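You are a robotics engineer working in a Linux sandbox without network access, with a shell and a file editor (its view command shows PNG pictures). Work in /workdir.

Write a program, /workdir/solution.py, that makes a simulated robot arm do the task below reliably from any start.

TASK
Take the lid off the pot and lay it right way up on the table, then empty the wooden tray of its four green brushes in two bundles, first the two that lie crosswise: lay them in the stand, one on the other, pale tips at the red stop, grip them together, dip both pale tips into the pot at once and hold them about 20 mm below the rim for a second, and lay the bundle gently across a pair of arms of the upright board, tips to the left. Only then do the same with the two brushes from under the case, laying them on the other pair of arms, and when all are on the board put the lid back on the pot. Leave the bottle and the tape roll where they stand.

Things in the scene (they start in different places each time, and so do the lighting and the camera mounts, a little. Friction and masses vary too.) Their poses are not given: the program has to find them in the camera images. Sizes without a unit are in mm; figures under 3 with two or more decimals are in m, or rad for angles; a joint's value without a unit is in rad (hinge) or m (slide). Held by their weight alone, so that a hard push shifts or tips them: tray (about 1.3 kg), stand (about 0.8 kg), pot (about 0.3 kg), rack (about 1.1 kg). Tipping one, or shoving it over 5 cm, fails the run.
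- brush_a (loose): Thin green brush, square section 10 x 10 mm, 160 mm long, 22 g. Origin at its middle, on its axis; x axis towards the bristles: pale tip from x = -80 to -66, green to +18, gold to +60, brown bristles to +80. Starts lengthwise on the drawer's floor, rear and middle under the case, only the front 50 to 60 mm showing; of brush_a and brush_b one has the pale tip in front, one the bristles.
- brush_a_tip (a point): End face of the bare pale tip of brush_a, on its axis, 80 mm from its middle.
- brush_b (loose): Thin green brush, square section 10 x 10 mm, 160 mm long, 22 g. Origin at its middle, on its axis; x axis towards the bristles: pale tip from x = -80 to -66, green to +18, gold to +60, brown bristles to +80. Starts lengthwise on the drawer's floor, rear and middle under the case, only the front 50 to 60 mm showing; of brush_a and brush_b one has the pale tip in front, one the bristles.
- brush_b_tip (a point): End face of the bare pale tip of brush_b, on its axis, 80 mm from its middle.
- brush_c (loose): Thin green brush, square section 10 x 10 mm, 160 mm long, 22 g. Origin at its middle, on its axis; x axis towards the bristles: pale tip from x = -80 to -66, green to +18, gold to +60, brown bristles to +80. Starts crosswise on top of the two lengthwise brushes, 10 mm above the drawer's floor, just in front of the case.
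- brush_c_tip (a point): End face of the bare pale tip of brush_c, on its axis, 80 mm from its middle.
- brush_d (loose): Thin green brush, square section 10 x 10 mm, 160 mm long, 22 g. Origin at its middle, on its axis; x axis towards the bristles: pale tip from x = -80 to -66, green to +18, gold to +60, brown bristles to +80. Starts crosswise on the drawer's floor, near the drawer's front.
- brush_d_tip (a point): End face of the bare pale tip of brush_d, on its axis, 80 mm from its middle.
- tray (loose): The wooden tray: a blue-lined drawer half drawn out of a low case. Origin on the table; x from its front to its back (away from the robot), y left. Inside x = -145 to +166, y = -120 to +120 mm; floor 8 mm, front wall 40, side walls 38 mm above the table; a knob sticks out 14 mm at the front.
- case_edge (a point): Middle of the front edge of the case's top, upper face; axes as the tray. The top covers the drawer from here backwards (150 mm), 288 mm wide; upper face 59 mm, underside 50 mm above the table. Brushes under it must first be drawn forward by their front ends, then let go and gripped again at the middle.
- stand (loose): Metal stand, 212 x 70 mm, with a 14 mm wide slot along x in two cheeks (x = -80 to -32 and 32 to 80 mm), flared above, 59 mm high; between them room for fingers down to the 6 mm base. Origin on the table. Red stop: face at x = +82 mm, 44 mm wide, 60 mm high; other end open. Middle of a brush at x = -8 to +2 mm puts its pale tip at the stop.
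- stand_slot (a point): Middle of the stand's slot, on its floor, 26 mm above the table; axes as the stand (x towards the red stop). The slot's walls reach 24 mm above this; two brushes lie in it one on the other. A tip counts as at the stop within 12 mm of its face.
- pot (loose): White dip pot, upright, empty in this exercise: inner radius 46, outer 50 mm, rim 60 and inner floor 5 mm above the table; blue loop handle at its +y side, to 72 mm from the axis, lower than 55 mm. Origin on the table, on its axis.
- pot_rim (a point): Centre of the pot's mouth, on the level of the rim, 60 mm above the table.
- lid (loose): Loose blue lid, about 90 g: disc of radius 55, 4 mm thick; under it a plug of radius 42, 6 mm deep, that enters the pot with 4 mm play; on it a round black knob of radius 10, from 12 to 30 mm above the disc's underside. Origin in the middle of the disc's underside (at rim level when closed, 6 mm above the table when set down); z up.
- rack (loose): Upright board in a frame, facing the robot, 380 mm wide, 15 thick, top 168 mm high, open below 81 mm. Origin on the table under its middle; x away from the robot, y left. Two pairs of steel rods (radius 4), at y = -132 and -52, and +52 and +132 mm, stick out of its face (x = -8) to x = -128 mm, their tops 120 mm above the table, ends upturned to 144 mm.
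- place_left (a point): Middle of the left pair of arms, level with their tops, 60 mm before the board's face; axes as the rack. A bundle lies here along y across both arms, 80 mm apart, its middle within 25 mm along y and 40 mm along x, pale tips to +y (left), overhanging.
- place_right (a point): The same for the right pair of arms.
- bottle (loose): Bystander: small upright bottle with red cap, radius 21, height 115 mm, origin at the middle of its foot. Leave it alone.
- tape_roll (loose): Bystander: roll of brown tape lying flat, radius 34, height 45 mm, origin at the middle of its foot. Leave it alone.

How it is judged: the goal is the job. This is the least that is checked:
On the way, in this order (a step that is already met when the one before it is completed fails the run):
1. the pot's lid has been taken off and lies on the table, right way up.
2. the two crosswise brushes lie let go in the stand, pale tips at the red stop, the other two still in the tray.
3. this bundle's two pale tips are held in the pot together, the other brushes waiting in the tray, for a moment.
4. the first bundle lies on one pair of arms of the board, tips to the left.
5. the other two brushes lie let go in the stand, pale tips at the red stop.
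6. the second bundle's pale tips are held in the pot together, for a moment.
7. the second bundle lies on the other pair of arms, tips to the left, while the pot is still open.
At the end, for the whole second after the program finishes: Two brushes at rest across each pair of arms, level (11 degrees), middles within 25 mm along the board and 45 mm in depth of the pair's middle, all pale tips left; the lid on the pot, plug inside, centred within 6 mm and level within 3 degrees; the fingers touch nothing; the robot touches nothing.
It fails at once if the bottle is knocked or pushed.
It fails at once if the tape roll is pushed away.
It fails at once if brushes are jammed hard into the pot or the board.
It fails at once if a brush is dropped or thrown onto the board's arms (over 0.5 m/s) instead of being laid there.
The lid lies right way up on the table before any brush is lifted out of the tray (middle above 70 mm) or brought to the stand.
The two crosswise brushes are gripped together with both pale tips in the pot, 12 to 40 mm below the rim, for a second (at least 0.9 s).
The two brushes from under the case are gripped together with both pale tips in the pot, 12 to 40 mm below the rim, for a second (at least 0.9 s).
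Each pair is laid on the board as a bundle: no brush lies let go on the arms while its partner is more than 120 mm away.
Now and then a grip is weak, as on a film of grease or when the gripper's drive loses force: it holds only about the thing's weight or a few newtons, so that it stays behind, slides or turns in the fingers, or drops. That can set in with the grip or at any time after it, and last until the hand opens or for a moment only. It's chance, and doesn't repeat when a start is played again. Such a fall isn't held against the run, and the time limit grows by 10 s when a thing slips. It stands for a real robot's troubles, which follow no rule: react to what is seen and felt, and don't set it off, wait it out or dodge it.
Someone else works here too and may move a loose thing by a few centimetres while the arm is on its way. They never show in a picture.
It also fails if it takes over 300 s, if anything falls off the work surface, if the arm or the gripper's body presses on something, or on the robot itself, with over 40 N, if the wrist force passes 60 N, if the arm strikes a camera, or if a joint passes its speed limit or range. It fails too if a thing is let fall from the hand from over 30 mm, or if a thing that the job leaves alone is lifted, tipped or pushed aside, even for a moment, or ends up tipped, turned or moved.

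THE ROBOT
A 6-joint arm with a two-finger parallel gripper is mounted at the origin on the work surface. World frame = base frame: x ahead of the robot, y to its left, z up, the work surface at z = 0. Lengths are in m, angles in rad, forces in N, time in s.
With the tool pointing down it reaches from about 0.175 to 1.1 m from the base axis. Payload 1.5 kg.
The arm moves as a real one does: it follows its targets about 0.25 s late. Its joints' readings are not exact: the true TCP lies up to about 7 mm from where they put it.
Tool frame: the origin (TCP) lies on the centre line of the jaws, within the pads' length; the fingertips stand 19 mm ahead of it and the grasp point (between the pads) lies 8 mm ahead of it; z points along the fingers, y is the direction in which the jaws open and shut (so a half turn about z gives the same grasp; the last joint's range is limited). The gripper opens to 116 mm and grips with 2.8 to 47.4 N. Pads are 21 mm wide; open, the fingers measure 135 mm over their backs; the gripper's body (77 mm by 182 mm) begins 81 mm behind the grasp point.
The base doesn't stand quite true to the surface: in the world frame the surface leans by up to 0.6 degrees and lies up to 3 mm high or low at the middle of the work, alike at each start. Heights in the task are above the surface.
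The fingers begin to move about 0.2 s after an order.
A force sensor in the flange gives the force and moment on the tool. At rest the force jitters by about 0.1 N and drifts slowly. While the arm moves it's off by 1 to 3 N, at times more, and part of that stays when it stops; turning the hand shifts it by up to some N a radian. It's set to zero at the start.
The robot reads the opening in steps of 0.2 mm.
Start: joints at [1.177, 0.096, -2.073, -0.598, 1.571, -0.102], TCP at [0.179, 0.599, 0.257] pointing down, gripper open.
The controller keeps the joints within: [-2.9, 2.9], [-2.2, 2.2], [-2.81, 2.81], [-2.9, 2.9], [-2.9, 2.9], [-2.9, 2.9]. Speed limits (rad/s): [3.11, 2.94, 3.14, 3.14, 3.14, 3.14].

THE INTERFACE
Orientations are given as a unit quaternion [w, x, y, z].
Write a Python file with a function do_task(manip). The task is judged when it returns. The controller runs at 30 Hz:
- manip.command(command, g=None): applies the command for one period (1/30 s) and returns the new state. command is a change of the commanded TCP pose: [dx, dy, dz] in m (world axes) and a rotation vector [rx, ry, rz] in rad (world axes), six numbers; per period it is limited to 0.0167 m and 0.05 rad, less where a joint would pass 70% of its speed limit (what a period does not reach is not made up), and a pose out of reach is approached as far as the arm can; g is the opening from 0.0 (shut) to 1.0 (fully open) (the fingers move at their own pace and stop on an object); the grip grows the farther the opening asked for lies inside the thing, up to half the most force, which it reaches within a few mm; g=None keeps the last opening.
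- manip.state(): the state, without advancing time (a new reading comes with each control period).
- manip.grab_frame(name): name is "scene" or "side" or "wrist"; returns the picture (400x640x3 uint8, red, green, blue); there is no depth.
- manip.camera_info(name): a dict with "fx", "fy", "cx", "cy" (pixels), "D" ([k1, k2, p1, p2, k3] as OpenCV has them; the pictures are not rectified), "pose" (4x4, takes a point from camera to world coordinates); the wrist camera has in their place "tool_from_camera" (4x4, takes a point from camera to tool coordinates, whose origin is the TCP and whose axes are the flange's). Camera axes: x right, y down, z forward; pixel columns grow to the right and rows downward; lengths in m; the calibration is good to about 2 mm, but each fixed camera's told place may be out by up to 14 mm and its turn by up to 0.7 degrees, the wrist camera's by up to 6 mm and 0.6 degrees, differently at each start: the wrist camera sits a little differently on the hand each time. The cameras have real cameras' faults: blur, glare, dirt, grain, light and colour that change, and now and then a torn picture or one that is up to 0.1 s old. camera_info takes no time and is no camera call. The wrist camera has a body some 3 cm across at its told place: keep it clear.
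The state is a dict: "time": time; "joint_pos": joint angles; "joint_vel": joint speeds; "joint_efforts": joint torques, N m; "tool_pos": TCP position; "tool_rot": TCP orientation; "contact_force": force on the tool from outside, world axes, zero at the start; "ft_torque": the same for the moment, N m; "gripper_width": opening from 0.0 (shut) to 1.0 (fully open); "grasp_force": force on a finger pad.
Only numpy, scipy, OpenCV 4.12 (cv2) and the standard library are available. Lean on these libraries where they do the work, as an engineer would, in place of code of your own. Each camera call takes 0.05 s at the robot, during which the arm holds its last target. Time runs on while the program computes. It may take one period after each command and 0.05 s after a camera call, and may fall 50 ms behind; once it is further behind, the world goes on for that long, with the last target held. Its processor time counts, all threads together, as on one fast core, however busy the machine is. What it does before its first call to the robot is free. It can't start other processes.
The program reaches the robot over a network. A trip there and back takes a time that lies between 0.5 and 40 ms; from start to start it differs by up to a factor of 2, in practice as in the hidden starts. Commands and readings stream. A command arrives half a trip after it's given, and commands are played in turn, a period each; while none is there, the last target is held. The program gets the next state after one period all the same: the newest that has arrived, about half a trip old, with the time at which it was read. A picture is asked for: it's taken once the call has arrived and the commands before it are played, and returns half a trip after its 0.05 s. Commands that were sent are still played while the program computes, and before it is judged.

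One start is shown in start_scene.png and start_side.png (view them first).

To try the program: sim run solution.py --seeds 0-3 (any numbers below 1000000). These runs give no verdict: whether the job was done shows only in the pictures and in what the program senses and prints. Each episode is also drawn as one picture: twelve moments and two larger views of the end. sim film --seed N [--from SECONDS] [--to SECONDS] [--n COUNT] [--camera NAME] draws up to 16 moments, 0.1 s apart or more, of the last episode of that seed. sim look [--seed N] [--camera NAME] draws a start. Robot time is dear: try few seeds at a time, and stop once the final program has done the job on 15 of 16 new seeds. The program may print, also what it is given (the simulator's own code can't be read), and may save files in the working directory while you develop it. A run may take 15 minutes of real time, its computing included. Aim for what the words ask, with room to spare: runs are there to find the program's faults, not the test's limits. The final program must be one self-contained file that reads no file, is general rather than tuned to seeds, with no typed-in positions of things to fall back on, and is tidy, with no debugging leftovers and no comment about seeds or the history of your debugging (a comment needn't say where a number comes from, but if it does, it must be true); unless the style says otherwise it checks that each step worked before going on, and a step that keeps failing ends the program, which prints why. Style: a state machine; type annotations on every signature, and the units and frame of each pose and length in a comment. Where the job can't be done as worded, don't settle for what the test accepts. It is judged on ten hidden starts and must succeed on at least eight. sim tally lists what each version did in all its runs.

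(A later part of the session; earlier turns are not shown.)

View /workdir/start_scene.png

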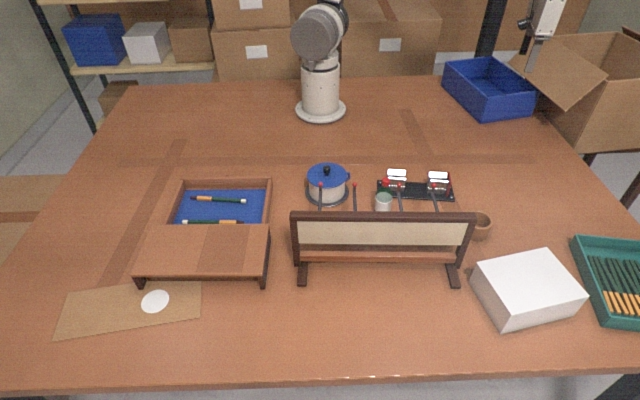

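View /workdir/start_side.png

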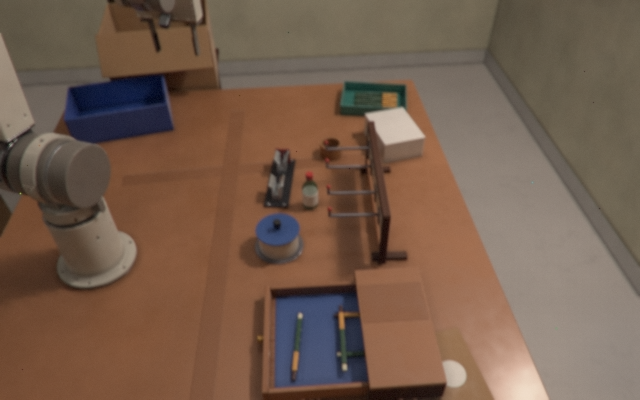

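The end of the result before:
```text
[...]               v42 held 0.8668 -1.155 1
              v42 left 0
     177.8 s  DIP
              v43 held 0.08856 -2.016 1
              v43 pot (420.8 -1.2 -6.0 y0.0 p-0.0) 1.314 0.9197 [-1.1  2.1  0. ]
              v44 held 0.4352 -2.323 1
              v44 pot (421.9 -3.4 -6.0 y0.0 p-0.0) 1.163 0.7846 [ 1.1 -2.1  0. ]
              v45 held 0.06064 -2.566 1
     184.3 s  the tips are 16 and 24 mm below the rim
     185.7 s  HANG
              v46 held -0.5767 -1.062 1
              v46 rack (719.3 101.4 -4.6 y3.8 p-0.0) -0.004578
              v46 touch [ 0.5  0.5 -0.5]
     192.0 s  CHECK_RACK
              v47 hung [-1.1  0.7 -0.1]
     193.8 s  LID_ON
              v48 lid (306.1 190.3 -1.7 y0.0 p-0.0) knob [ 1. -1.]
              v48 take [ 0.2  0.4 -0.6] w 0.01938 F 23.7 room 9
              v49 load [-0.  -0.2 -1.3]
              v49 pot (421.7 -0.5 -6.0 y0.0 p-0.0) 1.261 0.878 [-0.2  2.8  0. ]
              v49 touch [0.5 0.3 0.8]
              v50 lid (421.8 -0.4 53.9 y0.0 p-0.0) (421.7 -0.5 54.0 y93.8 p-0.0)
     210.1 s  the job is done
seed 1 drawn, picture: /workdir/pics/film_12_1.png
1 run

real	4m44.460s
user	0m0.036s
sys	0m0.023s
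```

```bash
cd /workdir && python3 -c "
exec(open('dev/ld.py').read())
V,L=load()
np.set_printoptions(precision=2,suppress=True,linewidth=200)
for a,b in ((28.3,29.6),(137.7,139.7)):
  m=(L[:,0]>a)&(L[:,0]<b)
  print(np.c_[L[m][:,0],L[m][:,1:4]*1000,L[m][:,6]*1000,L[m][:,7:]][::2])
show([V[k] for k in (20,21,22,23,24,26,34,49)])
"; sim film --seed 1 --from 137.5 --to 140 --n 4 --camera side
```

View /workdir/pics/t.png

View /workdir/pics/film_12_1.png

```text
[[  28.31  551.83 -280.83   37.07   35.87   -8.99    8.91    0.23   26.03    0.     -0.57    0.5    -2.18   -1.11    1.57    0.94]
 [  28.38  551.78 -280.86   36.78   35.74   -8.79    8.68   -0.01   26.03    0.     -0.57    0.5    -2.18   -1.11    1.57    0.94]
 [  28.44  551.76 -280.85   36.5    35.74   -8.65    8.55    0.23   26.03    0.     -0.57    0.5    -2.18   -1.11    1.57    0.94]
 [  28.51  551.74 -280.83   36.24   35.74   -8.95    8.64    0.31   26.03    0.     -0.57    0.5    -2.18   -1.11    1.57    0.94]
 [  28.57  552.1  -281.07   36.3    35.74   -8.9     8.51    0.27   26.03    0.     -0.57    0.5    -2.18   -1.11    1.57    0.94]
 [  28.64  552.56 -281.37   36.5    35.74   -8.84    8.3     0.05   22.42    0.     -0.57    0.5    -2.18   -1.11    1.57    0.94]
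 [  28.71  552.8  -281.52   36.61   35.74   -9.15    8.82   -0.21   15.01    0.     -0.57    0.5    -2.18   -1.11    1.57    0.94]
 [  28.77  552.85 -281.55   36.62   35.74   -9.25    8.49   -0.03    9.88   15.96   -0.57    0.5    -2.18   -1.11    1.57    0.94]
 [  28.84  552.86 -281.56   36.62   35.74   -9.24    8.8     0.39    9.69   23.7    -0.57    0.5    -2.18   -1.11    1.57    0.94]
 [  28.91  552.87 -281.57   36.62   36.3    -9.24    8.69    0.36    9.69   23.7    -0.57    0.5    -2.18   -1.11    1.57    0.94]
 [  28.98  552.87 -281.57   36.62   39.11   -9.12    8.78    0.45    9.88   13.3    -0.57    0.5    -2.18   -1.11    1.57    0.94]
 [  29.04  552.87 -281.57   36.61   44.16   -9.06    8.71    0.14   10.07    1.43   -0.57    0.5    -2.18   -1.11    1.57    0.94]
 [  29.11  552.87 -281.56   36.61   51.45   -9.08    8.82    0.05   10.07    0.87   -0.57    0.5    -2.18   -1.11    1.57    0.94]
 [  29.18  552.96 -281.63   37.03   59.31   -9.46    8.73   -0.38   10.07    0.84   -0.57    0.5    -2.18   -1.11    1.57    0.94]
 [  29.24  552.69 -281.45   39.3    67.17   -9.37    9.22   -1.24   10.07    0.84   -0.57    0.5    -2.18   -1.1     1.57    0.94]
 [  29.31  552.71 -281.47   44.39   75.03   -9.79    8.39   -0.55    9.69    0.     -0.57    0.49   -2.18   -1.09    1.57    0.94]
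 [  29.38  553.29 -281.84   51.71   82.32   -9.25    9.74   -0.15    8.36    0.     -0.57    0.47   -2.18   -1.08    1.57    0.94]
 [  29.44  553.79 -282.17   59.8    82.32   -9.29    9.12   -0.44    8.17    0.     -0.57    0.45   -2.18   -1.06    1.57    0.94]
 [  29.51  554.12 -282.37   67.77   82.32   -9.19    9.01   -0.54    7.98    0.     -0.57    0.44   -2.18   -1.04    1.57    0.94]
 [  29.57  554.4  -282.55   74.41   82.32   -8.56    8.75   -0.04    7.98    0.     -0.57    0.42   -2.18   -1.03    1.57    0.94]]
[[ 137.72  503.35 -327.74   28.27   26.32   -6.98   -0.27    0.79   26.03    0.     -0.68    0.5    -2.22   -1.15    1.57   -0.77]
 [ 137.78  503.16 -328.02   28.     26.05   -6.96   -0.02    0.55   26.03    0.     -0.68    0.5    -2.22   -1.15    1.57   -0.77]
 [ 137.85  503.02 -328.21   27.71   25.79   -7.06    0.19    0.62   26.03    0.     -0.69    0.5    -2.22   -1.15    1.57   -0.77]
 [ 137.92  502.96 -328.3    27.43   25.52   -6.99    0.14    0.51   26.03    0.     -0.69    0.5    -2.22   -1.16    1.57   -0.77]
 [ 137.98  502.93 -328.33   27.16   25.25   -7.11   -0.22    0.44   26.03    0.     -0.69    0.5    -2.22   -1.16    1.57   -0.77]
 [ 138.05  502.93 -328.34   26.89   24.99   -6.98   -0.22    0.39   26.03    0.     -0.69    0.51   -2.22   -1.16    1.57   -0.77]
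 [ 138.12  502.93 -328.34   26.62   24.72   -7.03   -0.16    0.9    26.03    0.     -0.69    0.51   -2.22   -1.16    1.57   -0.77]
 [ 138.18  502.93 -328.34   26.36   24.45   -6.79    0.13    0.37   26.03    0.     -0.69    0.51   -2.22   -1.16    1.57   -0.77]
 [ 138.25  502.93 -328.34   26.1    24.19   -6.82    0.25    0.62   26.03    0.     -0.69    0.51   -2.22   -1.16    1.57   -0.77]
 [ 138.32  502.93 -328.34   25.83   24.19   -7.08   -0.19    0.73   26.03    0.     -0.69    0.51   -2.22   -1.16    1.57   -0.77]
 [ 138.38  502.93 -328.34   25.56   24.19   -6.76   -0.13    0.96   26.03    0.     -0.69    0.51   -2.22   -1.16    1.57   -0.77]
 [ 138.45  502.93 -328.34   25.35   24.19   -7.23    0.04    2.41   26.03    1.03   -0.69    0.51   -2.22   -1.16    1.57   -0.77]
 [ 138.52  503.03 -328.29   25.34   24.19   -6.88    3.1     4.32   25.08    1.79   -0.69    0.51   -2.22   -1.16    1.57   -0.77]
 [ 138.58  503.02 -328.36   25.35   24.19   -7.      1.31    2.51   18.81    0.99   -0.69    0.51   -2.22   -1.16    1.57   -0.77]
 [ 138.65  503.01 -328.39   25.36   24.19   -6.87    0.2     0.93   11.4     0.45   -0.69    0.51   -2.22   -1.16    1.57   -0.77]
 [ 138.72  503.02 -328.4    25.34   24.19   -7.52    0.52    3.18    9.69   24.37   -0.69    0.51   -2.22   -1.16    1.57   -0.77]
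 [ 138.78  503.08 -328.45   25.33   24.19  -10.12    2.38    7.3     9.88   24.57   -0.69    0.51   -2.22   -1.16    1.57   -0.77]
 [ 138.85  503.11 -328.48   25.33   25.87  -10.77    2.49    8.13    9.88   24.81   -0.69    0.51   -2.22   -1.16    1.57   -0.77]
 [ 138.92  503.11 -328.48   25.33   29.8   -10.83    2.66    8.11    9.88   24.8    -0.69    0.51   -2.22   -1.16    1.57   -0.77]
 [ 138.98  503.11 -328.48   25.33   35.97  -10.35    2.52    8.15    9.88   24.8    -0.69    0.51   -2.22   -1.16    1.57   -0.77]
 [ 139.05  503.1  -328.47   25.34   43.83   -9.65    1.77    5.8     9.88   24.49   -0.69    0.51   -2.22   -1.16    1.57   -0.77]
 [ 139.12  503.08 -328.47   26.3    32.68   -6.83   -0.25   -0.22    9.69   23.69   -0.69    0.51   -2.22   -1.16    1.57   -0.77]
 [ 139.18  502.8  -328.23   29.53   18.92   -6.93    0.17   -1.17    9.69   23.69   -0.69    0.5    -2.22   -1.15    1.57   -0.77]
 [ 139.25  503.8  -329.04   33.78   25.46   -5.97   -0.11    1.01    9.69   23.69   -0.69    0.49   -2.22   -1.14    1.57   -0.77]
 [ 139.32  503.62 -328.9    33.2    37.25   -6.12   -0.53    0.53    9.69   23.69   -0.69    0.49   -2.22   -1.14    1.57   -0.77]
 [ 139.38  503.44 -328.76   31.62   52.96   -7.45   -0.14   -0.2     9.69   23.69   -0.69    0.49   -2.22   -1.15    1.57   -0.77]
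 [ 139.45  503.43 -328.76   31.5    64.75   -6.86   -0.27   -0.48    9.69   23.69   -0.69    0.5    -2.22   -1.15    1.57   -0.77]
 [ 139.52  503.48 -328.8    34.34   71.3    -7.64   -0.03   -0.79    9.69   23.69   -0.69    0.49   -2.22   -1.14    1.57   -0.77]
 [ 139.58  503.41 -328.73   41.52   72.61   -7.54    0.25   -0.58    9.69   23.69   -0.69    0.47   -2.22   -1.12    1.57   -0.77]
 [ 139.65  504.36 -329.51   51.98   72.61   -7.26    1.23   -0.45    9.69   23.69   -0.69    0.45   -2.22   -1.1     1.57   -0.77]]
picture: /workdir/pics/part_0_1.png
```

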